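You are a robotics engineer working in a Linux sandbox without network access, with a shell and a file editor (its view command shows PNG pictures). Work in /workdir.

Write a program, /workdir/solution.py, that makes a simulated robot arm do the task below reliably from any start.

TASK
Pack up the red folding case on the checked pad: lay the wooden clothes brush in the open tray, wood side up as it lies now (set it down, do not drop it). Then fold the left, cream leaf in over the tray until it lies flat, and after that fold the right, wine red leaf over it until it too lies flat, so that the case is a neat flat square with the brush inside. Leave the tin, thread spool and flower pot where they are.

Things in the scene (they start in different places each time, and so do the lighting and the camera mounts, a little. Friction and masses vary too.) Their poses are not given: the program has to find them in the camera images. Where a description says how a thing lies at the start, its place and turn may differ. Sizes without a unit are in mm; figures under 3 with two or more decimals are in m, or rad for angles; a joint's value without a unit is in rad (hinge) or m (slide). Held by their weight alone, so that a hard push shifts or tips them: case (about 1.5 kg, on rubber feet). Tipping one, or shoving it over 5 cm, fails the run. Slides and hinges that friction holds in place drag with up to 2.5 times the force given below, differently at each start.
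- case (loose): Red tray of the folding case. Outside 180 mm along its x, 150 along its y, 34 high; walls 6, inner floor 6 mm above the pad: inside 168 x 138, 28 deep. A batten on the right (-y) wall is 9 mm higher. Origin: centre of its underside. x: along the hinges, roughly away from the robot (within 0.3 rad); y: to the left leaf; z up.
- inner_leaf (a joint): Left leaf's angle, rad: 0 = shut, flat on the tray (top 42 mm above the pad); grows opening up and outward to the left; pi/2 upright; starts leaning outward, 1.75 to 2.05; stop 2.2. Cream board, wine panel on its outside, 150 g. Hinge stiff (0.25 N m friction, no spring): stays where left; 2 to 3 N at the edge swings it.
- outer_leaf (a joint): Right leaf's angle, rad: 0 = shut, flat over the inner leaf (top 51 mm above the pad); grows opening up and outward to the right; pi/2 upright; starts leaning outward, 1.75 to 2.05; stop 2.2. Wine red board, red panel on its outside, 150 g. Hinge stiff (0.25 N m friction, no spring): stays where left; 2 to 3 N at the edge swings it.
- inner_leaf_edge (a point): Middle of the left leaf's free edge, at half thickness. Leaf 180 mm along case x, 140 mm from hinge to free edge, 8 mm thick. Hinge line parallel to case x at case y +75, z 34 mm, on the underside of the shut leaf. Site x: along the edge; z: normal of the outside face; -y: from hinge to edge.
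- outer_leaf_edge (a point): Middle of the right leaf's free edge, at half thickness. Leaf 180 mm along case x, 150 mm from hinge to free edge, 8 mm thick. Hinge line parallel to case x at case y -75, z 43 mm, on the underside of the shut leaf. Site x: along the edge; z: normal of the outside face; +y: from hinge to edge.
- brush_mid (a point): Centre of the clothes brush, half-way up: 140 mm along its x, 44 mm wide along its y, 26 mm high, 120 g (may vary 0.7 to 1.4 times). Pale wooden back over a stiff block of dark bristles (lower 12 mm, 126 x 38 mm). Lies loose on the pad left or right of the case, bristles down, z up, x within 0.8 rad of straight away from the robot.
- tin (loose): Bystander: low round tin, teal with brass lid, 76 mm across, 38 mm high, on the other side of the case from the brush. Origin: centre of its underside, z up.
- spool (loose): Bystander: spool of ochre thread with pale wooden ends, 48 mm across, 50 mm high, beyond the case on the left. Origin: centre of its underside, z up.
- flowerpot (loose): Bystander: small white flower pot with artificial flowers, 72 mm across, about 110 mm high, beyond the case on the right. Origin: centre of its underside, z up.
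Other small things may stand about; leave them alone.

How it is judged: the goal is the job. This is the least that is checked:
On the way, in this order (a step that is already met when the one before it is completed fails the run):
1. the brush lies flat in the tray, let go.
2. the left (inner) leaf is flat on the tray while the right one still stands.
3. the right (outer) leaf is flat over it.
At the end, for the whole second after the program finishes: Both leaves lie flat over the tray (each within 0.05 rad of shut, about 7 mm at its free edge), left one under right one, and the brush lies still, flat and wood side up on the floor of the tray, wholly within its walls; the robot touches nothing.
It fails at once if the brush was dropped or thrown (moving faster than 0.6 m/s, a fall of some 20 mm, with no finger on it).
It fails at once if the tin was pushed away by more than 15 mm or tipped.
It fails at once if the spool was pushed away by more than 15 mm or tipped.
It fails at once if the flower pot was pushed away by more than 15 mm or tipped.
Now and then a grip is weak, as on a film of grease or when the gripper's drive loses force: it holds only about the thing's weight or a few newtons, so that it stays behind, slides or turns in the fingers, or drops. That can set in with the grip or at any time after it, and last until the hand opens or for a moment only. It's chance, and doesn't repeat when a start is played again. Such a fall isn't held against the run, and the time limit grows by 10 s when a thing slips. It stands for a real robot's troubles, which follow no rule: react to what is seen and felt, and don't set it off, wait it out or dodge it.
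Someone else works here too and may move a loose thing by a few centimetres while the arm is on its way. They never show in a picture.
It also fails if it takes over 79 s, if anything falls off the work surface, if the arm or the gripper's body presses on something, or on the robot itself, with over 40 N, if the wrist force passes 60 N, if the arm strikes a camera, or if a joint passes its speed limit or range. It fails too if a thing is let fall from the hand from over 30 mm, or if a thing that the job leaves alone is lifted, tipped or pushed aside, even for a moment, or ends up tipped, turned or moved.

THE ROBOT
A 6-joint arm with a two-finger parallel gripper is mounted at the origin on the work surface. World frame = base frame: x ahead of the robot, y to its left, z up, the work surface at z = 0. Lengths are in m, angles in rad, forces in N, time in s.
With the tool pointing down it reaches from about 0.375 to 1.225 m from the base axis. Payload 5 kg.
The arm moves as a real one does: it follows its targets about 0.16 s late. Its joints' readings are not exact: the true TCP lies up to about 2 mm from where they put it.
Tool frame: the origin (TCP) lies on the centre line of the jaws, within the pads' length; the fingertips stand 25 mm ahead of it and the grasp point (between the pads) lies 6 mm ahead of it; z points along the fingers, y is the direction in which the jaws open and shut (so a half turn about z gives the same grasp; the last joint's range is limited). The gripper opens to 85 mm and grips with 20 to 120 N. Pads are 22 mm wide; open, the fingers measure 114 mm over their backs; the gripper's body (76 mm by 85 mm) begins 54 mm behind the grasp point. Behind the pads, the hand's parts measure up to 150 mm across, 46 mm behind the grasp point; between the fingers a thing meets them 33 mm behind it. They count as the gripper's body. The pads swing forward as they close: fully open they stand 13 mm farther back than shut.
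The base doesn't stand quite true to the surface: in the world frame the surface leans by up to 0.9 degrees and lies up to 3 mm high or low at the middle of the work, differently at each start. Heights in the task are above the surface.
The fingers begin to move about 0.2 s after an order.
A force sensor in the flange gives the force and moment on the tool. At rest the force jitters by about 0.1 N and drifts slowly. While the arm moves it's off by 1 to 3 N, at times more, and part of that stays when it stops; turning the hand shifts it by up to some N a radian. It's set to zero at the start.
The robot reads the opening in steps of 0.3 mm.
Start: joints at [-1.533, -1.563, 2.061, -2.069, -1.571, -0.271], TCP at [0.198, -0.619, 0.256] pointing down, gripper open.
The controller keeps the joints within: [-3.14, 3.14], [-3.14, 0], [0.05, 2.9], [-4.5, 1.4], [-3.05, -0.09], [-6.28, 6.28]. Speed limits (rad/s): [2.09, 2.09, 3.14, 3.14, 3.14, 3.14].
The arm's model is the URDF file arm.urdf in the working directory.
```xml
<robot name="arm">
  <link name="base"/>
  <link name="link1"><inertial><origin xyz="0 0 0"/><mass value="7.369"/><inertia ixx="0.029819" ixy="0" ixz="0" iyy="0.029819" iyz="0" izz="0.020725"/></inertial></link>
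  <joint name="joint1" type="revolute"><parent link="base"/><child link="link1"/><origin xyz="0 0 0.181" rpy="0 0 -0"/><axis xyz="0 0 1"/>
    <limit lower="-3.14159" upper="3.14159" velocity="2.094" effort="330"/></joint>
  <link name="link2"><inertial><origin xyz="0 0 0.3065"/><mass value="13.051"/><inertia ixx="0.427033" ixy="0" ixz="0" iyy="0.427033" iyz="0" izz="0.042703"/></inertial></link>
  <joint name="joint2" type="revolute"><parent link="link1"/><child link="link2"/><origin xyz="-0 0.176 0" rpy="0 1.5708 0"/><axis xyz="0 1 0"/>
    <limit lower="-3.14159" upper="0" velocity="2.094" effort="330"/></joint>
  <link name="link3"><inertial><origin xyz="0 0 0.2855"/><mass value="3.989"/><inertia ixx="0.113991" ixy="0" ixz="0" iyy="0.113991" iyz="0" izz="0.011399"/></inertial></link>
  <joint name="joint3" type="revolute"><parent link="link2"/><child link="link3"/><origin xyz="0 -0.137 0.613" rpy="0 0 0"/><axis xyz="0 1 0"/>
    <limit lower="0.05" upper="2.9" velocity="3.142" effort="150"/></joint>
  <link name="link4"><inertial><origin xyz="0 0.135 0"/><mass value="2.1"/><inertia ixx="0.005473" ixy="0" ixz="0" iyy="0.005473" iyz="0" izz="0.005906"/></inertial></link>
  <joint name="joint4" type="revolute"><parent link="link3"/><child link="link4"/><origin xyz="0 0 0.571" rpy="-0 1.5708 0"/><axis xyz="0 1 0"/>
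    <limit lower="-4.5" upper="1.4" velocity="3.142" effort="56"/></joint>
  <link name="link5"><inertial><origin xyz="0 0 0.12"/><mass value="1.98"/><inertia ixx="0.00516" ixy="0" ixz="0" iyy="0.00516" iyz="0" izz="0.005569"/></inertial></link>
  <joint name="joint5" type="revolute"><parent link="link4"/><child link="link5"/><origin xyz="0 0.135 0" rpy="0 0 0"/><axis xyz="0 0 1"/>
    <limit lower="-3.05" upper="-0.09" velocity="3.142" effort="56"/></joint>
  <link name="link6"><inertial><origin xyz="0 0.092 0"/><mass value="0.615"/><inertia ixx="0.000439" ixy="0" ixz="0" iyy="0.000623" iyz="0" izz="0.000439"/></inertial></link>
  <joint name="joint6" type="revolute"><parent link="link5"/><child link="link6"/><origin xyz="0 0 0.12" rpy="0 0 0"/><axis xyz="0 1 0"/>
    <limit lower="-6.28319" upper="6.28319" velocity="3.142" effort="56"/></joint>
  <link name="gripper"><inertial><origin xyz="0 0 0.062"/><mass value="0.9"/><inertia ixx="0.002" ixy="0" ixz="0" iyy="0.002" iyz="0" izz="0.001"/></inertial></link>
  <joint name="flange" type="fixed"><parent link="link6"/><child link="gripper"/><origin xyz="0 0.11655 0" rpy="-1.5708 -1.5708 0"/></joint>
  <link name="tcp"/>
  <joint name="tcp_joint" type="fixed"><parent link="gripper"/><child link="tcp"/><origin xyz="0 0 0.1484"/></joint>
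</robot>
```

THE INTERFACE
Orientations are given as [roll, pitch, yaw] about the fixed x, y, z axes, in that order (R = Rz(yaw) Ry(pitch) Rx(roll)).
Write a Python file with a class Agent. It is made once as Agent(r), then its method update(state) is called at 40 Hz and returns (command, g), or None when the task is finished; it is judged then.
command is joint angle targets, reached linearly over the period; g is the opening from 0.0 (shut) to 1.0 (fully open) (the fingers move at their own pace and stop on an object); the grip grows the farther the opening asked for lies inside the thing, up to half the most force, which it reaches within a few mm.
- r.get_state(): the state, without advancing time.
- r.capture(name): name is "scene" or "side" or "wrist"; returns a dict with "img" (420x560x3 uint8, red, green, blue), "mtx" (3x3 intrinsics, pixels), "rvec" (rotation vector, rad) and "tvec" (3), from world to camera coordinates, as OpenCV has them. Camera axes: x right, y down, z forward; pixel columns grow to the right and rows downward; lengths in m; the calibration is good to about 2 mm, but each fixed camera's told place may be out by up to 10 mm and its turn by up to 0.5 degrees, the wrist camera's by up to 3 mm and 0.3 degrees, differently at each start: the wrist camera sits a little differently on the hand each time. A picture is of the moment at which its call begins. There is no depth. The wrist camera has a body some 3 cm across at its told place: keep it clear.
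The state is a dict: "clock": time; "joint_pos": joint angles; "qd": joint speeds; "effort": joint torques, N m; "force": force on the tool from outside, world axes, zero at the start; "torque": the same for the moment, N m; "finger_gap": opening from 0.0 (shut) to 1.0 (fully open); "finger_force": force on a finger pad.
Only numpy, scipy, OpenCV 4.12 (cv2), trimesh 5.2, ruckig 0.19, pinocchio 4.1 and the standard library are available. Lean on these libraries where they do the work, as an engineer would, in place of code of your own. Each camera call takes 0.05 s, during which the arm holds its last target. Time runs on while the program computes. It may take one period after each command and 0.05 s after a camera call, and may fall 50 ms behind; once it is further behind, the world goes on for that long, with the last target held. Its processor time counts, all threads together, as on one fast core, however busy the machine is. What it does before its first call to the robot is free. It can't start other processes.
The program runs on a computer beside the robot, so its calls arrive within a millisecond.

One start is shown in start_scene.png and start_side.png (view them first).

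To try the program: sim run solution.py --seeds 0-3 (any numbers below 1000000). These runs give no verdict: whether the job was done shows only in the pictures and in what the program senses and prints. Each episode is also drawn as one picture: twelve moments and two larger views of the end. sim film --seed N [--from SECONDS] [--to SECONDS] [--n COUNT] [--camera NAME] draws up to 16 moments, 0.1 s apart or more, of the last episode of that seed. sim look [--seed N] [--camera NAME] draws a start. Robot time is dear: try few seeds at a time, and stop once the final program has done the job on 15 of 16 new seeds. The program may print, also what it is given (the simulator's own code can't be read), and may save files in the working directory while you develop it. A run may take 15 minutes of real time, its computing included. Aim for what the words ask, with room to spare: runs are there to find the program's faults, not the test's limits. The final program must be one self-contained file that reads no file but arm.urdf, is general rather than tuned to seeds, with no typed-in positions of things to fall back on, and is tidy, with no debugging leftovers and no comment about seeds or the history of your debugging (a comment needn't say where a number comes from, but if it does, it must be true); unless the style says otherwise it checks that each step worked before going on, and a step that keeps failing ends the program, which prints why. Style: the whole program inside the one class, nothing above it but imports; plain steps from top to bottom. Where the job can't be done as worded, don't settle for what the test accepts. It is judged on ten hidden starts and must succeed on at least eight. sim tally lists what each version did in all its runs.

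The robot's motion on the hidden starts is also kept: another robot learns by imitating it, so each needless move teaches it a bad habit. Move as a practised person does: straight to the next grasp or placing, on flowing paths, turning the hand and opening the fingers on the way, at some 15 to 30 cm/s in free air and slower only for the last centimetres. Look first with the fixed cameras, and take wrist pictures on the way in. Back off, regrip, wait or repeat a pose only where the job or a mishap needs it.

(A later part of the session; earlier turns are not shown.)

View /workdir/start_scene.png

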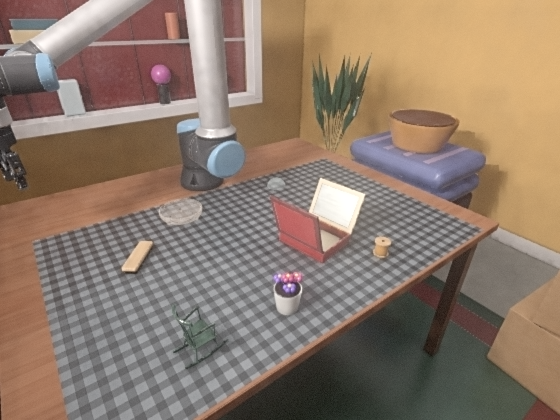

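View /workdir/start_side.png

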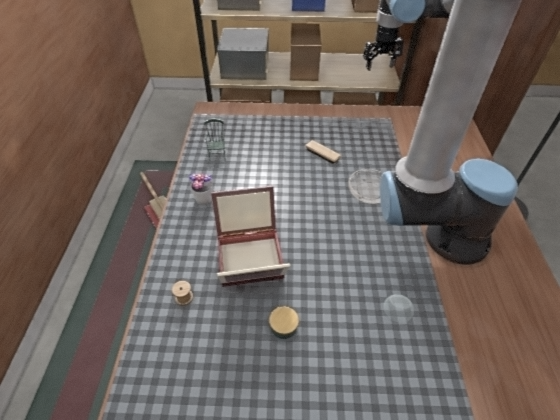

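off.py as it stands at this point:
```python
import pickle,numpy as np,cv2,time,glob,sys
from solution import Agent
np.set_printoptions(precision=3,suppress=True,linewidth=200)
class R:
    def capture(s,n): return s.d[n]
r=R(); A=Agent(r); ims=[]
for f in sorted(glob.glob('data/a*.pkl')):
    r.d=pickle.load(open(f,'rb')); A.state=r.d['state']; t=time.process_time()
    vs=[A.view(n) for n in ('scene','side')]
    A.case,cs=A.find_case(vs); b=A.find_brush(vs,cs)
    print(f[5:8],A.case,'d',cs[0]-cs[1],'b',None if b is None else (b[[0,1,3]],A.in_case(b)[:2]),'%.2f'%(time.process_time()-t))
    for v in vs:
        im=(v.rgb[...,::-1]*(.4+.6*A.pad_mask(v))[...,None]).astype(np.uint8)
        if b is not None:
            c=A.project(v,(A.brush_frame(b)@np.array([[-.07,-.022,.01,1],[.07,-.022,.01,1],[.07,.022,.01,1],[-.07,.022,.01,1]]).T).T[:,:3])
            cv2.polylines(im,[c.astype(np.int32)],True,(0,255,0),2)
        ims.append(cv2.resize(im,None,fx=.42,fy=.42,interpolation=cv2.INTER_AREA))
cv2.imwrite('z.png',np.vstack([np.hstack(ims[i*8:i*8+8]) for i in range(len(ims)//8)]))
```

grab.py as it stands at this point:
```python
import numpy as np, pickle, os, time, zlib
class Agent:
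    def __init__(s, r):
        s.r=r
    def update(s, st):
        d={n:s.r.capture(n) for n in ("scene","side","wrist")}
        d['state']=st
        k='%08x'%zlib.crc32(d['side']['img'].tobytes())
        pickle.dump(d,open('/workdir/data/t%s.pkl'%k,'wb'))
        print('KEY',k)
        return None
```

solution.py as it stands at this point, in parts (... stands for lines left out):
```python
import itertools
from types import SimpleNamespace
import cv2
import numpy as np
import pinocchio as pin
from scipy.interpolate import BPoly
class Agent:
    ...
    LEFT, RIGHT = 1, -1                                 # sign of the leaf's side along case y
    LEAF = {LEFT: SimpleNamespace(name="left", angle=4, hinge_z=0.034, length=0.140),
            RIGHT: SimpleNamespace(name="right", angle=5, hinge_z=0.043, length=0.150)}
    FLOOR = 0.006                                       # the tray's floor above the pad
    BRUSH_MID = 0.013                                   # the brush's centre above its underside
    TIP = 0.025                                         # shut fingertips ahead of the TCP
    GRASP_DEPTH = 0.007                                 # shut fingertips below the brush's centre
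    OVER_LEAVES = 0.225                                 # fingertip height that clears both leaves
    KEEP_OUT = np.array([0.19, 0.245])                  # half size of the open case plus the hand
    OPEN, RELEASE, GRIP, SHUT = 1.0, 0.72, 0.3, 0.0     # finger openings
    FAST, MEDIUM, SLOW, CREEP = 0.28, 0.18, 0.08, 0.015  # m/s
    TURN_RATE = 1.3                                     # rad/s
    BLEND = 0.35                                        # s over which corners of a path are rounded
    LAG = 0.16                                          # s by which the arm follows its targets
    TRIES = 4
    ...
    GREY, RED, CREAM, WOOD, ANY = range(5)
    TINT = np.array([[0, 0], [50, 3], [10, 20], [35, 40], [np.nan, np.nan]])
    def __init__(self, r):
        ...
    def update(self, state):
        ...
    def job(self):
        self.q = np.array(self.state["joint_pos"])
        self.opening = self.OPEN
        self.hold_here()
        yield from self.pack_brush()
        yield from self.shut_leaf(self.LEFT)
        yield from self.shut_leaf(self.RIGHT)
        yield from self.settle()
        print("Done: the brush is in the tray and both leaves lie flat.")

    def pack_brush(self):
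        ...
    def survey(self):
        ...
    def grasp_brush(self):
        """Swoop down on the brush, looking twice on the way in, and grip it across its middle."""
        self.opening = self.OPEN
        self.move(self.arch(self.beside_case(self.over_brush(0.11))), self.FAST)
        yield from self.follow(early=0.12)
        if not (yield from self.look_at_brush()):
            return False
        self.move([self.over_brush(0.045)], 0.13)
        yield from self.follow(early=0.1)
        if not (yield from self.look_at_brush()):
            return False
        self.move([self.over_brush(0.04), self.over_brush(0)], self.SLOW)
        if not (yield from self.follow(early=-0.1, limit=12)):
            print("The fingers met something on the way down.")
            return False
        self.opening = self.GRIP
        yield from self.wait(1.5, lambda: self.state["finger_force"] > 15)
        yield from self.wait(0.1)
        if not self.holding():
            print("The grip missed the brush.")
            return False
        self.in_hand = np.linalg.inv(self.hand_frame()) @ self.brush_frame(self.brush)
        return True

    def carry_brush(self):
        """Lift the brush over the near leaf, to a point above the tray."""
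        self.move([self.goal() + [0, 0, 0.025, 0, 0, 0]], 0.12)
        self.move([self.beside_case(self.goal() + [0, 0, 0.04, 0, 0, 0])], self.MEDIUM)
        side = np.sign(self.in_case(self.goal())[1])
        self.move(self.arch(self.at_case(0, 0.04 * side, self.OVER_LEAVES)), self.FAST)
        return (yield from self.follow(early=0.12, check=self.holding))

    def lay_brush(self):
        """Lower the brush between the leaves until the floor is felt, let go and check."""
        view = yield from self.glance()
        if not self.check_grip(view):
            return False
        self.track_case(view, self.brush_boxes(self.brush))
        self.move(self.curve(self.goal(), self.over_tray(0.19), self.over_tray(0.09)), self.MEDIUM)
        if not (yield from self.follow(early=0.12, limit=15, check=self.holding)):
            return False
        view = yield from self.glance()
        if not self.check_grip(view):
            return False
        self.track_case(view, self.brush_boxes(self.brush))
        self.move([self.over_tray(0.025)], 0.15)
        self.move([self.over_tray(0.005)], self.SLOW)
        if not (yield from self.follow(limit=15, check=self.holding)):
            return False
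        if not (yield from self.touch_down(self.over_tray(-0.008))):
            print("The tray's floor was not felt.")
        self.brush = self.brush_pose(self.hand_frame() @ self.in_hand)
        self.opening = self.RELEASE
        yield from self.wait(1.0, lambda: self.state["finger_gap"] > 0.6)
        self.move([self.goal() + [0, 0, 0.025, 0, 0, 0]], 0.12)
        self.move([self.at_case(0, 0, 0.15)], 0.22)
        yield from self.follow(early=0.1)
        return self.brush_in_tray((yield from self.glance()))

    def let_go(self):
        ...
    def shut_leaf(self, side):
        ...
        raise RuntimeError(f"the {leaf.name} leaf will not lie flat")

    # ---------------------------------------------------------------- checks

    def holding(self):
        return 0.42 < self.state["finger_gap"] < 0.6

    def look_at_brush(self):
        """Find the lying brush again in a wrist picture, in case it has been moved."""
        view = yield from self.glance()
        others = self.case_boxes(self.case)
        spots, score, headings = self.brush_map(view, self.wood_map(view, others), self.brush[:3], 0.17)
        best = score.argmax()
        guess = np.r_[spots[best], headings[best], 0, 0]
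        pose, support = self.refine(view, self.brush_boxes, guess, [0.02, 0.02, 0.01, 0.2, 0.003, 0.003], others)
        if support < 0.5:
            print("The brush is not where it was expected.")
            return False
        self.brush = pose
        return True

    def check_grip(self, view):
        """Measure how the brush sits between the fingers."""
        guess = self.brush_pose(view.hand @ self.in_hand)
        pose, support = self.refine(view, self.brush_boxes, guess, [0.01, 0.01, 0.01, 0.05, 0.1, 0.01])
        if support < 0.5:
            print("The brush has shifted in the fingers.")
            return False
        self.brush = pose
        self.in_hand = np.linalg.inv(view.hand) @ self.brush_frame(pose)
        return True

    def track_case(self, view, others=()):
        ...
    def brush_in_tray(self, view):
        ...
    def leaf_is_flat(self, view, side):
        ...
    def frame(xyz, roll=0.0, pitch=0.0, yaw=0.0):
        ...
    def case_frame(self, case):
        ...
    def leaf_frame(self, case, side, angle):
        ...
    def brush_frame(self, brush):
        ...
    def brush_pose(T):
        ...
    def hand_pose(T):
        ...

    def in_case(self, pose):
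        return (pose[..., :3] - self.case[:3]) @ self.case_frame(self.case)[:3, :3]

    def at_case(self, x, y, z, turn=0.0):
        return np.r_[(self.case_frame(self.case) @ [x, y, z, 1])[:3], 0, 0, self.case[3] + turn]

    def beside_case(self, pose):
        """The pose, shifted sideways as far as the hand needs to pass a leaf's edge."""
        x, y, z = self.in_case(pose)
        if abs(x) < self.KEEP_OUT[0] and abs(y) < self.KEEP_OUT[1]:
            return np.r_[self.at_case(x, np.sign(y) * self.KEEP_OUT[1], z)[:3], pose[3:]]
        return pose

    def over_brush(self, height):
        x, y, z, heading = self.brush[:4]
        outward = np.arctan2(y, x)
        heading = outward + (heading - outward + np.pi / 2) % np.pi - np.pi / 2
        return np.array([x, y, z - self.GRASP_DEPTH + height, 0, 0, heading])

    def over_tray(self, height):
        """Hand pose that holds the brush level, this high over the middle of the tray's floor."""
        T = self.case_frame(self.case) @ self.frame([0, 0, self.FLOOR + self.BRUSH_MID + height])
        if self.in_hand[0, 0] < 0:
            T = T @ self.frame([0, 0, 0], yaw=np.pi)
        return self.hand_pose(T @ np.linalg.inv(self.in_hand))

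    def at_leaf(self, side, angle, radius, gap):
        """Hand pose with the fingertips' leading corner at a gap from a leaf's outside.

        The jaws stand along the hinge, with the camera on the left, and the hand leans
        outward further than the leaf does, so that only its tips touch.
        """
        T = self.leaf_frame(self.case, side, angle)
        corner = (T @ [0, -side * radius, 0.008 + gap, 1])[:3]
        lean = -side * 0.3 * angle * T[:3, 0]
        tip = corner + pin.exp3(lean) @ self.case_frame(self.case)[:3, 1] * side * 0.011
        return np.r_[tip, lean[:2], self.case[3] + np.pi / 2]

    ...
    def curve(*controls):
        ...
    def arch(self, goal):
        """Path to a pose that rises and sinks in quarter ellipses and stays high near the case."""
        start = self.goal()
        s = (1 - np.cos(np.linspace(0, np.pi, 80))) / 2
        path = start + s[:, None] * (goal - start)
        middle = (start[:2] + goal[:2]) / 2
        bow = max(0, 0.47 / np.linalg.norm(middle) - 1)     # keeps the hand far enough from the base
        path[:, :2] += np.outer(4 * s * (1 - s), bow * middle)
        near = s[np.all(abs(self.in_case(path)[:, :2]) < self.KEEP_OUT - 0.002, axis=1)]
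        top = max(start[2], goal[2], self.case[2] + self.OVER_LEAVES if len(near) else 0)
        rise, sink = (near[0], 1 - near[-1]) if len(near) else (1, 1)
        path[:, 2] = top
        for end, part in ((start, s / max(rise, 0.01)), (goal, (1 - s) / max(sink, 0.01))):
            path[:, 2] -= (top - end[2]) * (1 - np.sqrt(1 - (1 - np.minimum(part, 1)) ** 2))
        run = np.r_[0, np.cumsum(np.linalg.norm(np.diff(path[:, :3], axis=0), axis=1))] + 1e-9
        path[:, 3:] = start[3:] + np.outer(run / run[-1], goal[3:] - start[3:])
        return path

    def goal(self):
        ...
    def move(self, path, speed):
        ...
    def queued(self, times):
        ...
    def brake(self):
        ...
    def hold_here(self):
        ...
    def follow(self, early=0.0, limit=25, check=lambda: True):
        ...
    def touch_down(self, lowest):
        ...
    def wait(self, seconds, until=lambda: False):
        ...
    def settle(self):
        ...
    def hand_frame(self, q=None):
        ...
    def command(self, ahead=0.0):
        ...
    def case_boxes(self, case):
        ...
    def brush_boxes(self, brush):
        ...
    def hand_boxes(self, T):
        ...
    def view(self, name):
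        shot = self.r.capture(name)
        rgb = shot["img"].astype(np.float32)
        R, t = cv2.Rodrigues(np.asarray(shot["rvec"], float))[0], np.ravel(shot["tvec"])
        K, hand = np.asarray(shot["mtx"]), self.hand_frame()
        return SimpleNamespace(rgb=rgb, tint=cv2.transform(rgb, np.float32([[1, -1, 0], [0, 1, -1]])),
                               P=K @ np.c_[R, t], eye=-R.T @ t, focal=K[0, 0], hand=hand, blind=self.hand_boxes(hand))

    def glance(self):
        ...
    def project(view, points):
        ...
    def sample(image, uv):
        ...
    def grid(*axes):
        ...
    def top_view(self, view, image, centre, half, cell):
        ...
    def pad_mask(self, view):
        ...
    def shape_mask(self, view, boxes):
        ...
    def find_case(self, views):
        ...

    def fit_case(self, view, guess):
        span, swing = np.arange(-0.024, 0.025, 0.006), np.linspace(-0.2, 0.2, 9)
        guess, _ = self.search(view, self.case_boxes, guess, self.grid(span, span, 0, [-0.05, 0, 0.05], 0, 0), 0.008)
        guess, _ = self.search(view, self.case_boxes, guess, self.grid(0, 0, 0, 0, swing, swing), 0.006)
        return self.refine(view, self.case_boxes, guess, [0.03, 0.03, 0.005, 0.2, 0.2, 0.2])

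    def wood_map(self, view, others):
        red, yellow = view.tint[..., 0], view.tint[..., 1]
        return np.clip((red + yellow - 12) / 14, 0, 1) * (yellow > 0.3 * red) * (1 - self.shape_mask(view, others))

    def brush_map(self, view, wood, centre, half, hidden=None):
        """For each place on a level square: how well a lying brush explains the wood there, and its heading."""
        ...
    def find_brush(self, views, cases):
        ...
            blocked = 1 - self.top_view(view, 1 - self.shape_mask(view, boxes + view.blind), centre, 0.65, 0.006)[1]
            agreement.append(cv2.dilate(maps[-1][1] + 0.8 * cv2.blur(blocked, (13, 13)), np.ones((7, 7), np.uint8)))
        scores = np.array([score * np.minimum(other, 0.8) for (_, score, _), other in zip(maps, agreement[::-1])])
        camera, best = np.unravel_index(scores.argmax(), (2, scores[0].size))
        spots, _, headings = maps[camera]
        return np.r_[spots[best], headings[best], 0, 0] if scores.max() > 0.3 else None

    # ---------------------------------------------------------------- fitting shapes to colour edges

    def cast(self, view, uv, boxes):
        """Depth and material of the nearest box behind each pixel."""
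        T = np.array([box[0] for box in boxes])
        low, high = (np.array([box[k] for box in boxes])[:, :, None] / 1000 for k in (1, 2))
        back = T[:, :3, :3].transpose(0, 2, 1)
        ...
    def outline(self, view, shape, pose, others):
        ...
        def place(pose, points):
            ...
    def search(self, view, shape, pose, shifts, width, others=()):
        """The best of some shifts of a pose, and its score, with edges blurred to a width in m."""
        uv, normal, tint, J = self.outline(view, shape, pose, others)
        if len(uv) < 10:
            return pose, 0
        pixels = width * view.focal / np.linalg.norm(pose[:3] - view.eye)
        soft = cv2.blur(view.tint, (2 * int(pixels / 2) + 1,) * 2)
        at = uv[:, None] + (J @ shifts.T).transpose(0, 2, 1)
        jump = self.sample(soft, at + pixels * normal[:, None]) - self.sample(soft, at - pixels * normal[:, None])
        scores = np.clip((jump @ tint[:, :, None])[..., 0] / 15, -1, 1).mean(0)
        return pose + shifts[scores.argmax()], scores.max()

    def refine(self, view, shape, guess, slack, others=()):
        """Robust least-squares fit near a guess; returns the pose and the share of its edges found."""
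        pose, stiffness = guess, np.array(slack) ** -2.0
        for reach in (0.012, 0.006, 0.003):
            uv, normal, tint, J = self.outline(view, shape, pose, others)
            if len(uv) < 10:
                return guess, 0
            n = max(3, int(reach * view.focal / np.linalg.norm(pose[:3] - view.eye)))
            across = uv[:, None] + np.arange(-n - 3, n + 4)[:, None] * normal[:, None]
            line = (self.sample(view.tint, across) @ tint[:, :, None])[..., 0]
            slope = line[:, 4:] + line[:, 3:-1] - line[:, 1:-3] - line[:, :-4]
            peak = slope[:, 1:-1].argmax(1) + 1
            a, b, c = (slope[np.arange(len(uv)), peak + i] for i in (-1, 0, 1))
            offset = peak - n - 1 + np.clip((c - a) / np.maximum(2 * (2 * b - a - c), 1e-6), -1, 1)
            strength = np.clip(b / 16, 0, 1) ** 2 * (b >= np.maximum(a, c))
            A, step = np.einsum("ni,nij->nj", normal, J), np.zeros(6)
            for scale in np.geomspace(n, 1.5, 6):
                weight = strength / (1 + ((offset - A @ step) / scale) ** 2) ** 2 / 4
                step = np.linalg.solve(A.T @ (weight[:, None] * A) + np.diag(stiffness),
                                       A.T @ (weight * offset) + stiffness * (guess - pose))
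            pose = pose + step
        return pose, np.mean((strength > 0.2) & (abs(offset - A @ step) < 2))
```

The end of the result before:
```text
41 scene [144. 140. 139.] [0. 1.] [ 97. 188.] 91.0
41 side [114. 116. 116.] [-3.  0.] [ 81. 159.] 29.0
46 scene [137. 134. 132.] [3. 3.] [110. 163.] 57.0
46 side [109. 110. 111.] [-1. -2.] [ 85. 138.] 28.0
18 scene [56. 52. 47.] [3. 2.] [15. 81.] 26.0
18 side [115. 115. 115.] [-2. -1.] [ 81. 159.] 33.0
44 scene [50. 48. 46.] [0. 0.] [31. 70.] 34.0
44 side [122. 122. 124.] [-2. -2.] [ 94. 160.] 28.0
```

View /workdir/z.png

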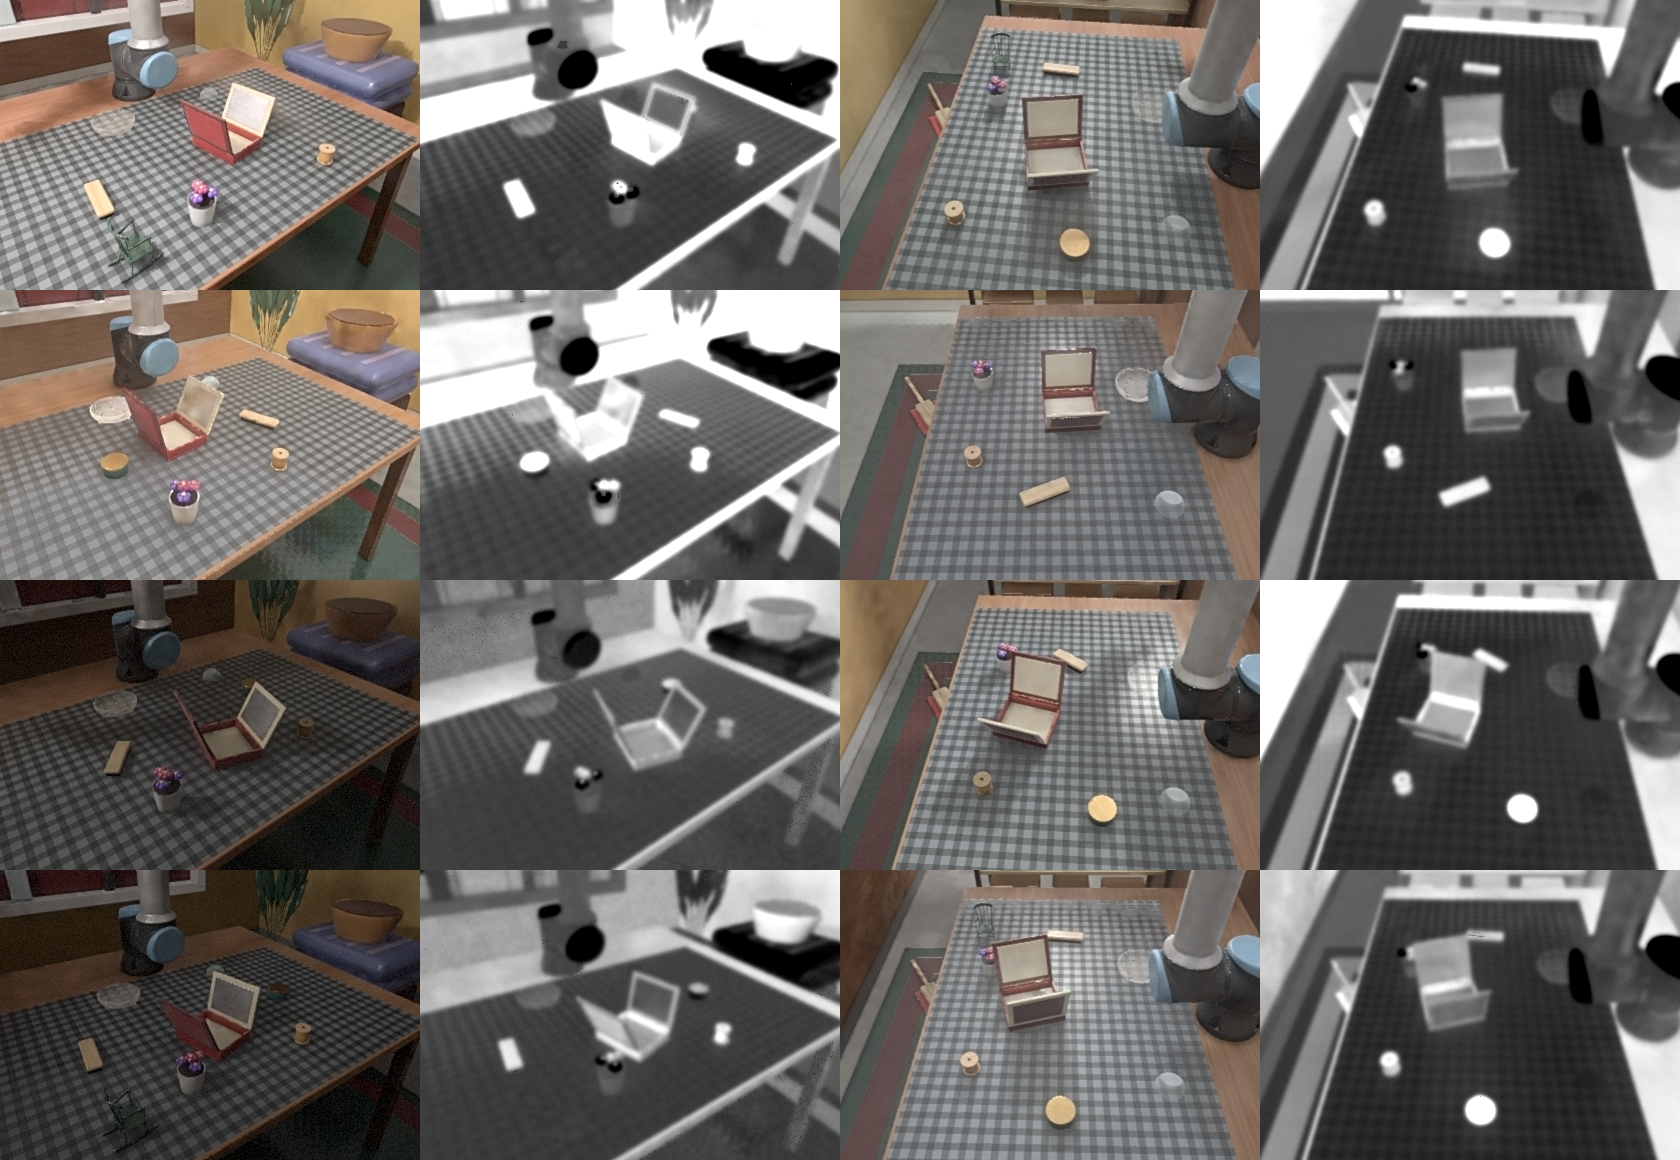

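```bash
cd /workdir; python - <<'E'
s=open('solution.py').read()
def rep(a,b):
    global s
    assert s.count(a)==1,(s.count(a),a); s=s.replace(a,b)
def block(a,b,new):
    global s
    i=s.index(a); j=s.index(b,i); s=s[:i]+new+s[j:]
block('    def wood_map(','    # ---------------------------------------------------------------- fitting','''    def brush_guesses(self, view, area, centre, half, count):
        """Poses on a level square where a lying brush best explains the wood colour within an area."""
        red, yellow = view.tint[..., 0], view.tint[..., 1]
        wood = np.clip((red + yellow - 15) / 30, 0, 1) * (yellow > 0.3 * red) * area
        spots, top = self.top_view(view, wood, centre + [0, 0, 0.008], half, 0.006)
        x, y = np.meshgrid(*[np.arange(-17, 18) * 6] * 2)
        headings, scores = np.arange(-8, 8) * np.pi / 16, []
        for heading in headings:
            along = abs(x * np.cos(heading) + y * np.sin(heading))
            across = abs(y * np.cos(heading) - x * np.sin(heading))
            inside = (along < 70) & (across < 22)
            ring = (along < 90) & (across < 45) & ~inside
            scores.append(cv2.filter2D(top, -1, np.float32(inside / inside.sum() - ring / ring.sum())))
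        score, heading = np.max(scores, 0).ravel(), headings[np.argmax(scores, 0)].ravel()
        guesses = []
        while len(guesses) < count and score.max() > 0.2:
            best = score.argmax()
            guesses.append(np.r_[spots[best, :2], centre[2], heading[best], 0, 0])
            score[np.linalg.norm(spots - spots[best], axis=1) < 0.07] = 0
        return guesses

    def find_brush(self, views, cases):
        """The wood-coloured thing on the pad whose outline fits the brush in every view that shows it."""
        centre = np.r_[self.case[:2], self.BRUSH_MID]
        span = np.arange(-0.024, 0.025, 0.006)
        shifts = self.grid(span, span, 0, [-0.15, 0, 0.15], 0, 0)
        blockers = [self.case_boxes(case) for case in cases]
        best, best_support = None, 0.6
        for source, boxes in zip(views, blockers):
            area = self.pad_mask(source) * (1 - self.shape_mask(source, boxes))
            for guess in self.brush_guesses(source, area, centre, 0.65, 3):
                fits, weights = [], []
                for view, others in zip(views, blockers):
                    hidden = [(*box[:3], self.ANY) for box in others]
                    start, _ = self.search(view, self.brush_boxes, guess, shifts, 0.006, hidden)
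                    fits.append(self.refine(view, self.brush_boxes, start, [0.02, 0.02, 0.003, 0.2, 0.001, 0.001], hidden))
                    weights.append(len(self.outline(view, self.brush_boxes, guess, hidden)[0]) ** 2 + 1e-9)
                support = np.average([fit[1] for fit in fits], weights=weights)
                if support > best_support:
                    best, best_support = np.average([fit[0] for fit in fits], 0, weights), support
        return best

''')
rep('''        rgb = shot["img"].astype(np.float32)
''','''        rgb = shot["img"] * np.float32(np.clip(100 / (np.median(shot["img"][::8, ::8]) + 1), 1, 3))
''')
block('    def look_at_brush(','    def check_grip(','''    def look_at_brush(self):
        """Find the lying brush again in a wrist picture, in case it has been moved."""
        view = yield from self.glance()
        if self.near_case(self.brush):
            self.track_case(view)
        others = self.case_boxes(self.case)
        guesses = self.brush_guesses(view, 1 - self.shape_mask(view, others), self.brush[:3], 0.17, 1)
        yield self.command()
        fits = [self.refine(view, self.brush_boxes, guess, [0.02, 0.02, 0.01, 0.2, 0.003, 0.003], others)
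                for guess in guesses + [self.brush]]
        pose, support = max(fits, key=lambda fit: fit[1])
        if support < 0.5:
            print("The brush is not where it was expected.")
            return False
        self.brush = pose
        self.choose_grasp()
        return True

''')
block('    def beside_case(','    def over_tray(','''    def near_case(self, pose):
        return np.all(abs(self.in_case(pose)[..., :2]) < self.KEEP_OUT, axis=-1)

    def beside_case(self, pose):
        """The pose, shifted sideways as far as the hand needs to pass a leaf's edge."""
        x, y, z = self.in_case(pose)
        if self.near_case(pose):
            return np.r_[self.at_case(x, np.sign(y) * (self.KEEP_OUT[1] + 0.001), z)[:3], pose[3:]]
        return pose

    def grasp_frame(self, pitch, roll):
        """The fingertips' frame for a grip across the brush's middle, with the hand leaning as given."""
        heading = self.case[3] + (self.brush[3] - self.case[3] + np.pi / 2) % np.pi - np.pi / 2
        depth = self.GRASP_DEPTH - 0.011 * abs(pitch) - 0.03 * abs(roll)
        return self.frame(self.brush[:3], np.pi + roll, pitch, heading) @ self.frame([0, 0, depth])

    def choose_grasp(self):
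        """Grip upright and wide open if there is room; beside a leaf, lean and narrow the hand as needed."""
        options = self.grid(np.linspace(-0.45, 0.45, 7), np.linspace(-0.2, 0.2, 7), [self.OPEN, 0.8])
        frames = np.array([self.grasp_frame(pitch, roll) for pitch, roll, _ in options])
        wrist = frames[:, :2, 3] - 0.29 * frames[:, :2, 2]
        radii = np.linalg.norm(wrist, axis=1), np.linalg.norm(self.case[:2]) + 0.29 * np.sin(options[:, 0])
        cramped = np.maximum(0, 0.4 - np.minimum(*radii))
        tight = np.maximum(0, 0.018 - self.clearance(frames, options[:, 2]))
        effort = (abs(options - [0, 0, self.OPEN]) + 0.5 * abs(options - self.grasp)) @ [1, 4, 0.7]
        self.grasp = options[np.argmin(effort + 150 * (tight + cramped))]
        self.opening = self.grasp[2]

    def clearance(self, frames, openings):
        """For each hand frame, the distance from the case to the hand, taken as spheres (x, y, z, radius)."""
        spheres = [(66, 18, -143, 20)] + [(0, 0, -z, 45) for z in range(110, 240, 20)]
        spheres += [(0, side * 56, -z, 15) for side in (1, -1) for z in (85, 100)]
        fingers = [(0, side * y, -z, r) for side in (1, -1) for y, z, r in ((5, 20, 11), (5, 40, 11), (17, 65, 15))]
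        spheres = np.tile(np.array(spheres + fingers) / 1000, (len(frames), 1, 1))
        spheres[:, -6:, 1] += 0.0425 * np.outer(openings, np.sign(spheres[0, -6:, 1]))
        centres = spheres[..., :3] @ frames[:, :3, :3].transpose(0, 2, 1) + frames[:, None, :3, 3]
        gaps = []
        for T, low, high, _ in self.case_boxes(self.case):
            local = (centres - T[:3, 3]) @ T[:3, :3]
            outside = local - np.clip(local, np.array(low) / 1000, np.array(high) / 1000)
            gaps.append(np.linalg.norm(outside, axis=2) - spheres[..., 3])
        return np.min(gaps, axis=(0, 2))

    def over_brush(self, height):
        """The grasp pose raised by a height; beside a leaf, along the leaf's slope."""
        pose = self.hand_pose(self.grasp_frame(*self.grasp[:2]))
        slope = 0.5 * np.sign(self.in_case(self.brush)[1]) if self.near_case(self.brush) else 0
        pose[:3] += self.case_frame(self.case)[:3, :3] @ [0, slope * height, height]
        return pose

''')
rep('''near = s[np.all(abs(self.in_case(path)[:, :2]) < self.KEEP_OUT - 0.002, axis=1)]''','near = s[self.near_case(path)]')
rep('''        self.opening = self.OPEN
        self.move(self.arch(''','''        self.grasp = np.array([0, 0, self.OPEN])
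        self.choose_grasp()
        self.move(self.arch(''')
rep('''        self.in_hand = np.linalg.inv(self.hand_frame()) @ self.brush_frame(self.brush)
''','''        x, _, z = np.linalg.solve(self.hand_frame(), np.r_[self.brush[:3], 1])[:3]
        self.in_hand = self.frame([x, 0, z], np.pi, self.grasp[0])
''')
rep('''        self.move([self.goal() + [0, 0, 0.025, 0, 0, 0]], 0.12)
        self.move([self.beside_case(self.goal() + [0, 0, 0.04, 0, 0, 0])], self.MEDIUM)
''','''        self.move([self.over_brush(0.025)], 0.12)
        self.move([self.beside_case(self.over_brush(0.08))], self.MEDIUM)
''')
rep('''self.move(self.arch(self.at_case(0, 0.04 * side, self.OVER_LEAVES)), self.FAST)''','''self.move(self.arch(self.over_tray(self.OVER_LEAVES - self.FLOOR, 0.04 * side)), self.FAST)''')
block('    def over_tray(','    def at_leaf(','''    def over_tray(self, height, y=0.0):
        """Hand pose that holds the brush level, this high over the tray's floor."""
        T = self.case_frame(self.case) @ self.frame([0, y, self.FLOOR + self.BRUSH_MID + height])
        return self.hand_pose(T @ np.linalg.inv(self.in_hand))

''')
rep("if len(uv) < 10:\n                return guess, 0","if len(uv) < 15:\n                return guess, 0")
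rep("if len(uv) < 10:\n            return pose, 0","if len(uv) < 15:\n            return pose, 0")
open('solution.py','w').write(s)
t=open('off.py').read()
t=t.replace("    print(f[5:8]","    A.brush=b; A.grasp=np.array([0,0,1.]); t1=time.process_time(); A.choose_grasp(); t1=time.process_time()-t1; cl=lambda g:A.clearance(A.grasp_frame(*g[:2])[None],[g[2]])[0].round(3)\n    EST.append((A.case,b))\n    print(f[5:8]").replace("'d',cs[0]-cs[1],","cl([0,0,1]),A.grasp,cl(A.grasp),'%.3f'%t1,").replace("ims=[]","ims=[];EST=[]")+"pickle.dump(EST,open('data/est.pkl','wb'))\n"
open('off.py','w').write(t)
E
sed -i 's/^                if support > best_support:/                print("   cand",guess[[0,1,3]],[round(f[1],2) for f in fits],np.sqrt(weights).round(),round(support,2)) #DBG\n&/' solution.py; OMP_NUM_THREADS=1 python off.py > log.txt; sed -i '/#DBG/d' solution.py; grep ^a log.txt; python - <<'E'
import re
cur=[]
for l in open('/workdir/log.txt'):
    if 'cand' in l:
        p=[float(x) for x in re.search(r'\[(.*?)\]',l).group(1).split()]; cur.append((float(l.split()[-1]),p))
    else:
        cur.sort(reverse=True); b=cur[0]; o=[c for c in cur if abs(c[1][0]-b[1][0])+abs(c[1][1]-b[1][1])>.08]
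        print(l[:3],b[0],o[0][0] if o else None,end=' | '); cur=[]
E
```

```text
a00 [ 0.575 -0.059  0.001 -0.29   2.009  2.022] -0.0 [-0.3  0.   1. ] 0.032 0.004 b (array([ 0.517, -0.264,  0.933]), array([ 0.002, -0.212])) 0.63
a01 [ 0.573 -0.056 -0.002  0.272  1.837  1.893] 0.157 [-0.  0.  1.] 0.157 0.003 b (array([ 0.465, -0.409, -0.538]), array([-0.199, -0.31 ])) 0.61
a02 [ 0.49   0.083  0.001 -0.238  1.921  1.959] 0.297 [-0.  0.  1.] 0.297 0.002 b (array([ 0.498, -0.43 , -0.136]), array([ 0.128, -0.496])) 0.52
a03 [0.45  0.014 0.    0.021 1.79  1.885] 0.168 [-0.  0.  1.] 0.168 0.003 b (array([ 0.361,  0.361, -0.493]), array([-0.081,  0.348])) 0.60
a04 [ 0.609 -0.051  0.001 -0.238  1.95   1.847] 0.101 [-0.  0.  1.] 0.101 0.003 b (array([ 0.502, -0.302,  0.478]), array([-0.045, -0.269])) 0.59
a05 [ 0.638 -0.097 -0.001 -0.131  1.759  1.873] 0.002 [-0.3  0.   1. ] 0.027 0.003 b (array([ 0.563, -0.262,  0.632]), array([-0.053, -0.173])) 0.53
a06 [ 0.554  0.084  0.006 -0.076  2.053  1.968] 0.056 [-0.  0.  1.] 0.056 0.003 b (array([ 0.413,  0.365, -0.694]), array([-0.162,  0.27 ])) 0.53
a07 [ 0.516 -0.081  0.004 -0.158  1.842  2.003] 0.207 [-0.  0.  1.] 0.207 0.003 b (array([ 0.481,  0.318, -0.075]), array([-0.098,  0.389])) 0.54
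a08 [ 0.59  -0.037 -0.001  0.156  1.972  1.898] 0.179 [-0.  0.  1.] 0.179 0.003 b (array([ 0.425,  0.319, -0.   ]), array([-0.107,  0.377])) 0.53
a09 [ 0.558  0.019 -0.001  0.166  1.997  2.006] 0.186 [-0.  0.  1.] 0.186 0.003 b (array([ 0.487,  0.405, -0.298]), array([-0.007,  0.392])) 0.46
a10 [ 0.517 -0.076  0.004 -0.21   1.929  1.782] 0.181 [-0.  0.  1.] 0.181 0.003 b (array([0.542, 0.284, 0.782]), array([-0.051,  0.358])) 0.53
a11 [ 0.543 -0.06   0.    -0.273  1.793  2.034] 0.015 [-0.15  0.    1.  ] 0.024 0.003 b (array([ 0.493, -0.263,  0.11 ]), array([ 0.007, -0.209])) 0.53
a12 [ 0.632  0.074  0.001 -0.204  1.835  1.826] 0.053 [-0.  0.  1.] 0.053 0.003 b (array([0.511, 0.302, 0.225]), array([-0.165,  0.199])) 0.51
a13 [ 0.523  0.039  0.004 -0.139  1.778  2.034] 0.076 [-0.  0.  1.] 0.076 0.003 b (array([ 0.515, -0.237,  0.651]), array([ 0.03 , -0.275])) 0.53
a14 [0.551 0.053 0.001 0.214 1.952 1.939] 0.175 [-0.  0.  1.] 0.175 0.003 b (array([0.397, 0.397, 0.563]), array([-0.077,  0.369])) 0.53
a15 [ 0.524  0.068  0.001 -0.283  1.913  1.812] 0.035 [-0.  0.  1.] 0.035 0.003 b (array([0.53 , 0.285, 0.907]), array([-0.054,  0.21 ])) 0.54
a16 [ 0.481  0.047  0.003 -0.103  1.939  1.781] 0.14 [-0.  0.  1.] 0.14 0.003 b (array([0.428, 0.372, 0.632]), array([-0.086,  0.318])) 0.54
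a17 [ 0.554  0.088  0.002 -0.082  1.817  1.898] 0.037 [-0.  0.  1.] 0.037 0.003 b (array([ 0.375,  0.285, -0.468]), array([-0.194,  0.182])) 0.54
a18 [ 0.66  -0.     0.003 -0.26   2.024  1.912] 0.137 [-0.  0.  1.] 0.137 0.003 b (array([ 0.528, -0.294, -0.668]), array([-0.052, -0.318])) 0.53
a19 [ 0.576 -0.059  0.001 -0.258  1.841  1.971] 0.188 [-0.  0.  1.] 0.188 0.003 b (array([0.635, 0.29 , 0.679]), array([-0.032,  0.353])) 0.55
a20 [ 0.477 -0.037  0.001 -0.004  1.922  1.767] -0.008 [0.3 0.2 0.8] 0.017 0.003 b (array([ 0.386, -0.193, -0.283]), array([-0.091, -0.157])) 0.56
a21 [ 0.505  0.065  0.004 -0.235  1.985  2.019] -0.006 [0.45 0.   1.  ] 0.019 0.003 b (array([0.42 , 0.256, 0.427]), array([-0.127,  0.166])) 0.53
a22 [ 0.579 -0.042  0.001  0.088  1.894  2.051] -0.02 [-0.45  0.    0.8 ] 0.02 0.003 b (array([ 0.52 , -0.224,  0.252]), array([-0.075, -0.176])) 0.53
a23 [ 0.665  0.011  0.001 -0.225  1.952  2.007] 0.201 [-0.  0.  1.] 0.201 0.003 b (array([0.407, 0.338, 0.276]), array([-0.324,  0.262])) 0.53
a24 [0.66  0.012 0.001 0.016 1.926 1.936] 0.163 [-0.  0.  1.] 0.163 0.003 b (array([0.408, 0.297, 0.576]), array([-0.248,  0.289])) 0.54
a25 [ 0.476  0.014  0.003 -0.094  1.745  1.82 ] 0.109 [-0.  0.  1.] 0.109 0.003 b (array([ 0.41 ,  0.298, -0.502]), array([-0.092,  0.277])) 0.54
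a26 [ 0.469  0.012 -0.001  0.122  2.019  1.925] 0.17 [-0.  0.  1.] 0.17 0.003 b (array([ 0.442, -0.344, -0.666]), array([-0.07, -0.35])) 0.55
a27 [ 0.568 -0.05   0.003 -0.108  2.042  1.979] -0.008 [-0.3  0.   1. ] 0.02 0.003 b (array([ 0.526, -0.225,  0.583]), array([-0.023, -0.178])) 0.54
a28 [ 0.624  0.052  0.    -0.284  1.771  1.851] 0.063 [-0.  0.  1.] 0.063 0.003 b (array([ 0.472, -0.171,  0.988]), array([-0.084, -0.257])) 0.54
a29 [ 0.517  0.018 -0.001 -0.155  1.818  1.737] 0.056 [-0.  0.  1.] 0.056 0.003 b (array([ 0.552,  0.257, -0.723]), array([-0.002,  0.242])) 0.55
a30 [ 0.485 -0.03   0.001  0.042  1.995  2.019] 0.094 [-0.  0.  1.] 0.094 0.003 b (array([ 0.561,  0.263, -0.174]), array([0.088, 0.29 ])) 0.55
a31 [ 0.67   0.006  0.002 -0.003  1.942  1.781] 0.246 [-0.  0.  1.] 0.246 0.003 b (array([0.392, 0.393, 0.015]), array([-0.28 ,  0.385])) 0.55
a32 [ 0.513  0.029  0.002 -0.104  1.976  2.033] 0.023 [-0.  0.  1.] 0.023 0.003 b (array([ 0.355,  0.241, -0.22 ]), array([-0.179,  0.195])) 0.55
a33 [ 0.644  0.082 -0.001 -0.163  1.943  1.847] 0.305 [-0.  0.  1.] 0.305 0.003 b (array([ 0.444, -0.375,  0.13 ]), array([-0.123, -0.483])) 0.55
a34 [0.573 0.005 0.002 0.089 1.895 2.01 ] 0.097 [-0.  0.  1.] 0.097 0.003 b (array([ 0.608, -0.281,  0.45 ]), array([ 0.01 , -0.288])) 0.55
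a35 [ 0.604 -0.09  -0.004  0.266  1.822  1.75 ] 0.099 [-0.  0.  1.] 0.099 0.003 b (array([ 0.583, -0.372,  0.298]), array([-0.094, -0.267])) 0.55
a36 [ 0.578 -0.119  0.003 -0.057  1.982  1.927] 0.134 [-0.  0.  1.] 0.134 0.003 b (array([ 0.438,  0.238, -1.01 ]), array([-0.16 ,  0.349])) 0.56
a37 [ 0.534 -0.024  0.001  0.11   1.848  1.906] 0.176 [-0.  0.  1.] 0.176 0.003 b (array([ 0.614, -0.37 , -0.995]), array([ 0.041, -0.353])) 0.56
a38 [ 0.63  -0.072  0.001  0.078  2.05   1.771] 0.115 [-0.  0.  1.] 0.115 0.003 b (array([ 0.553, -0.361, -0.206]), array([-0.099, -0.282])) 0.54
a39 [ 0.603 -0.032  0.001 -0.119  1.93   2.006] 0.08 [-0.  0.  1.] 0.08 0.003 b (array([0.519, 0.245, 0.05 ]), array([-0.117,  0.265])) 0.55
a40 [ 0.565  0.024  0.007 -0.258  1.977  2.051] 0.144 [-0.  0.  1.] 0.144 0.003 b (array([0.38 , 0.327, 0.293]), array([-0.257,  0.246])) 0.56
a41 [0.56  0.071 0.006 0.183 2.003 1.878] 0.275 [-0.  0.  1.] 0.275 0.003 b (array([ 0.568, -0.395, -0.071]), array([-0.077, -0.46 ])) 0.55
a42 [0.648 0.112 0.003 0.129 1.804 2.066] 0.316 [-0.  0.  1.] 0.316 0.003 b (array([ 0.402, -0.385, -0.166]), array([-0.308, -0.461])) 0.54
a43 [ 0.524 -0.02   0.001  0.211  1.955  1.823] 0.081 [-0.  0.  1.] 0.081 0.003 b (array([ 0.59 ,  0.262, -0.388]), array([0.123, 0.262])) 0.58
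a44 [ 0.615 -0.035 -0.001  0.289  1.829  2.013] 0.144 [-0.  0.  1.] 0.144 0.003 b (array([ 0.505, -0.387, -0.094]), array([-0.206, -0.307])) 0.54
a45 [ 0.637 -0.07   0.004  0.188  1.967  2.002] 0.185 [-0.  0.  1.] 0.185 0.003 b (array([ 0.422, -0.407, -0.226]), array([-0.274, -0.292])) 0.54
a46 [ 0.488 -0.086  0.     0.063  2.021  1.774] 0.103 [-0.  0.  1.] 0.103 0.003 b (array([0.574, 0.217, 0.387]), array([0.105, 0.297])) 0.53
a47 [ 0.594 -0.028  0.001 -0.24   2.046  1.83 ] 0.194 [-0.  0.  1.] 0.194 0.003 b (array([ 0.56 ,  0.391, -0.333]), array([-0.133,  0.4  ])) 0.58
a00 0.99 0.67 | a01 0.95 0.64 | a02 1.0 0.62 | a03 1.0 0.86 | a04 0.99 0.67 | a05 1.0 0.65 | a06 0.99 0.66 | a07 0.97 0.69 | a08 0.98 0.74 | a09 1.0 0.69 | a10 1.0 0.7 | a11 0.92 0.64 | a12 0.99 0.62 | a13 0.99 0.66 | a14 0.98 0.72 | a15 0.98 0.66 | a16 0.98 0.65 | a17 1.0 0.67 | a18 0.98 0.7 | a19 0.99 0.66 | a20 1.0 0.64 | a21 0.98 0.65 | a22 0.99 0.63 | a23 0.98 0.65 | a24 1.0 0.62 | a25 0.99 0.86 | a26 1.0 0.66 | a27 0.98 0.65 | a28 1.0 0.65 | a29 1.0 0.63 | a30 0.99 0.66 | a31 0.97 0.6 | a32 0.99 0.65 | a33 1.0 0.65 | a34 1.0 0.64 | a35 1.0 0.64 | a36 1.0 0.66 | a37 0.99 0.63 | a38 1.0 0.66 | a39 1.0 0.66 | a40 0.98 0.73 | a41 1.0 0.67 | a42 1.0 0.65 | a43 0.99 0.69 | a44 1.0 0.65 | a45 1.0 0.67 | a46 0.99 0.64 | a47 1.0 0.65 |
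```

```bash
cd /workdir; cat > devtail.py <<'E'


import pickle, zlib, time as _time
np.set_printoptions(precision=4, suppress=True, linewidth=200)
_Base = Agent
class _Rec:
    def __init__(s, r, a): s.r, s.a = r, a
    def get_state(s): return s.r.get_state()
    def capture(s, n):
        c = s.r.capture(n); c = dict(c); c['name'] = n; c['st'] = s.a.state
        c['est'] = {k: np.copy(getattr(s.a, k)) for k in ('case', 'brush', 'in_hand') if hasattr(s.a, k)}
        s.a.shots.append(c); return c
class Agent(_Base):
    def __init__(s, r):
        s.shots, s.log = [], []
        super().__init__(_Rec(r, s))
    def dump(s):
        k = '%08x' % zlib.crc32(s.shots[1]['img'].tobytes())
        pickle.dump((s.log, s.shots), open('/workdir/data/t%s.pkl' % k, 'wb')); return k
    def update(s, st):
        t = _time.process_time()
        c = super().update(st)
        s.log.append((st, c, s.hand_frame(), _time.process_time() - t, np.copy(getattr(s, 'case', 0))))
        if c is None: print('KEY', s.dump())
        elif np.linalg.norm(st['force']) > 35: print('KEY', s.dump(), 'force', st['force'])
        return c
    def refine(s, view, shape, guess, slack, others=()):
        p, q = super().refine(view, shape, guess, slack, others)
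        if abs(view.focal - 350.9) < 5: print('%5.2f' % s.state['clock'], shape.__name__[:5], p, '%.2f' % q, 'tipz %.3f' % view.hand[2, 3])
        return p, q
    def touch_down(s, lowest):
        ok = yield from super().touch_down(lowest)
        print('%5.2f touch' % s.state['clock'], ok, 'dz to nominal %.4f' % (s.hand_frame()[2, 3] - lowest[2] - .008), s.state['force'])
        return ok
    def check_grip(s, view):
        a = s.brush_pose(s.in_hand); ok = super().check_grip(view); print('      in hand', a, '->', s.brush_pose(s.in_hand)); return ok
E
cat > go.sh <<'E'
#!/bin/bash
cd /workdir; cat solution.py devtail.py > dev.py; sim run dev.py --seeds $1 > log.txt; python - <<'P'
import re,os
t=open('log.txt').read()
for blk in re.split(r'(?m)^(?=seed \d+:)',t):
    m=re.match(r'seed (\d+):',blk); k=re.findall(r'KEY (\w+)',blk)
    if m and k and os.path.exists(f'data/t{k[-1]}.pkl'): os.rename(f'data/t{k[-1]}.pkl',f'data/r{m.group(1)}.pkl')
P
cat log.txt
E
chmod +x go.sh; ./go.sh 1
```

```text
seed 1: stopped at 7.64 s: the force at the wrist passed 60 N (7.64 s, 0.23 s of it while the program computed)
  peaks (forces smoothed over 0.04 s; joint_speed as a share of its limit): {'wrist_N': 64.03, 'joint_speed': 0.25}
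  printed:
     1.70 brush [ 0.4696 -0.3981  0.0004 -0.5254  0.      0.0001] 0.88 tipz 0.192
     1.70 brush [ 0.4695 -0.3982  0.0007 -0.5257  0.      0.0001] 0.88 tipz 0.192
     2.33 brush [ 0.4663 -0.404   0.0127 -0.5203 -0.     -0.0001] 0.95 tipz 0.092
     2.33 brush [ 0.4663 -0.404   0.0127 -0.5203  0.     -0.    ] 0.95 tipz 0.092
     5.65 brush [ 0.5403 -0.2088  0.2332  0.0436  0.0034  0.    ] 0.84 tipz 0.228
          in hand [-0.0004  0.     -0.0066  0.     -0.      3.1416] -> [ 0.0005 -0.0035 -0.0051 -0.0032 -0.0032  3.1414]
     5.65 case_ [ 0.5689 -0.0526  0.0004  0.2819  1.8364  1.8792] 0.86 tipz 0.228
     5.65 case_ [ 0.5689 -0.0526  0.0004  0.2818  1.8364  1.8803] 0.83 tipz 0.228
     6.42 brush [ 0.5781 -0.0608  0.194   0.2836  0.0056 -0.0004] 0.88 tipz 0.180
          in hand [ 0.0005 -0.0035 -0.0051 -0.0032 -0.0032  3.1414] -> [ 0.0062 -0.0036 -0.0139 -0.0069 -0.0079  3.1411]
     6.42 case_ [ 0.5731 -0.0552 -0.0025  0.2912  1.8269  1.8856] 0.83 tipz 0.180
     6.42 case_ [ 0.5731 -0.0552 -0.0025  0.2912  1.8269  1.8856] 0.83 tipz 0.180
     7.62 touch True dz to nominal 0.0077 [-34.3679  16.9199  79.2705]
    KEY 01cc7a56 force [-34.3679  16.9199  79.2705]
seed 1 drawn, picture: /workdir/pics/film_50_1.png
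1 run
```

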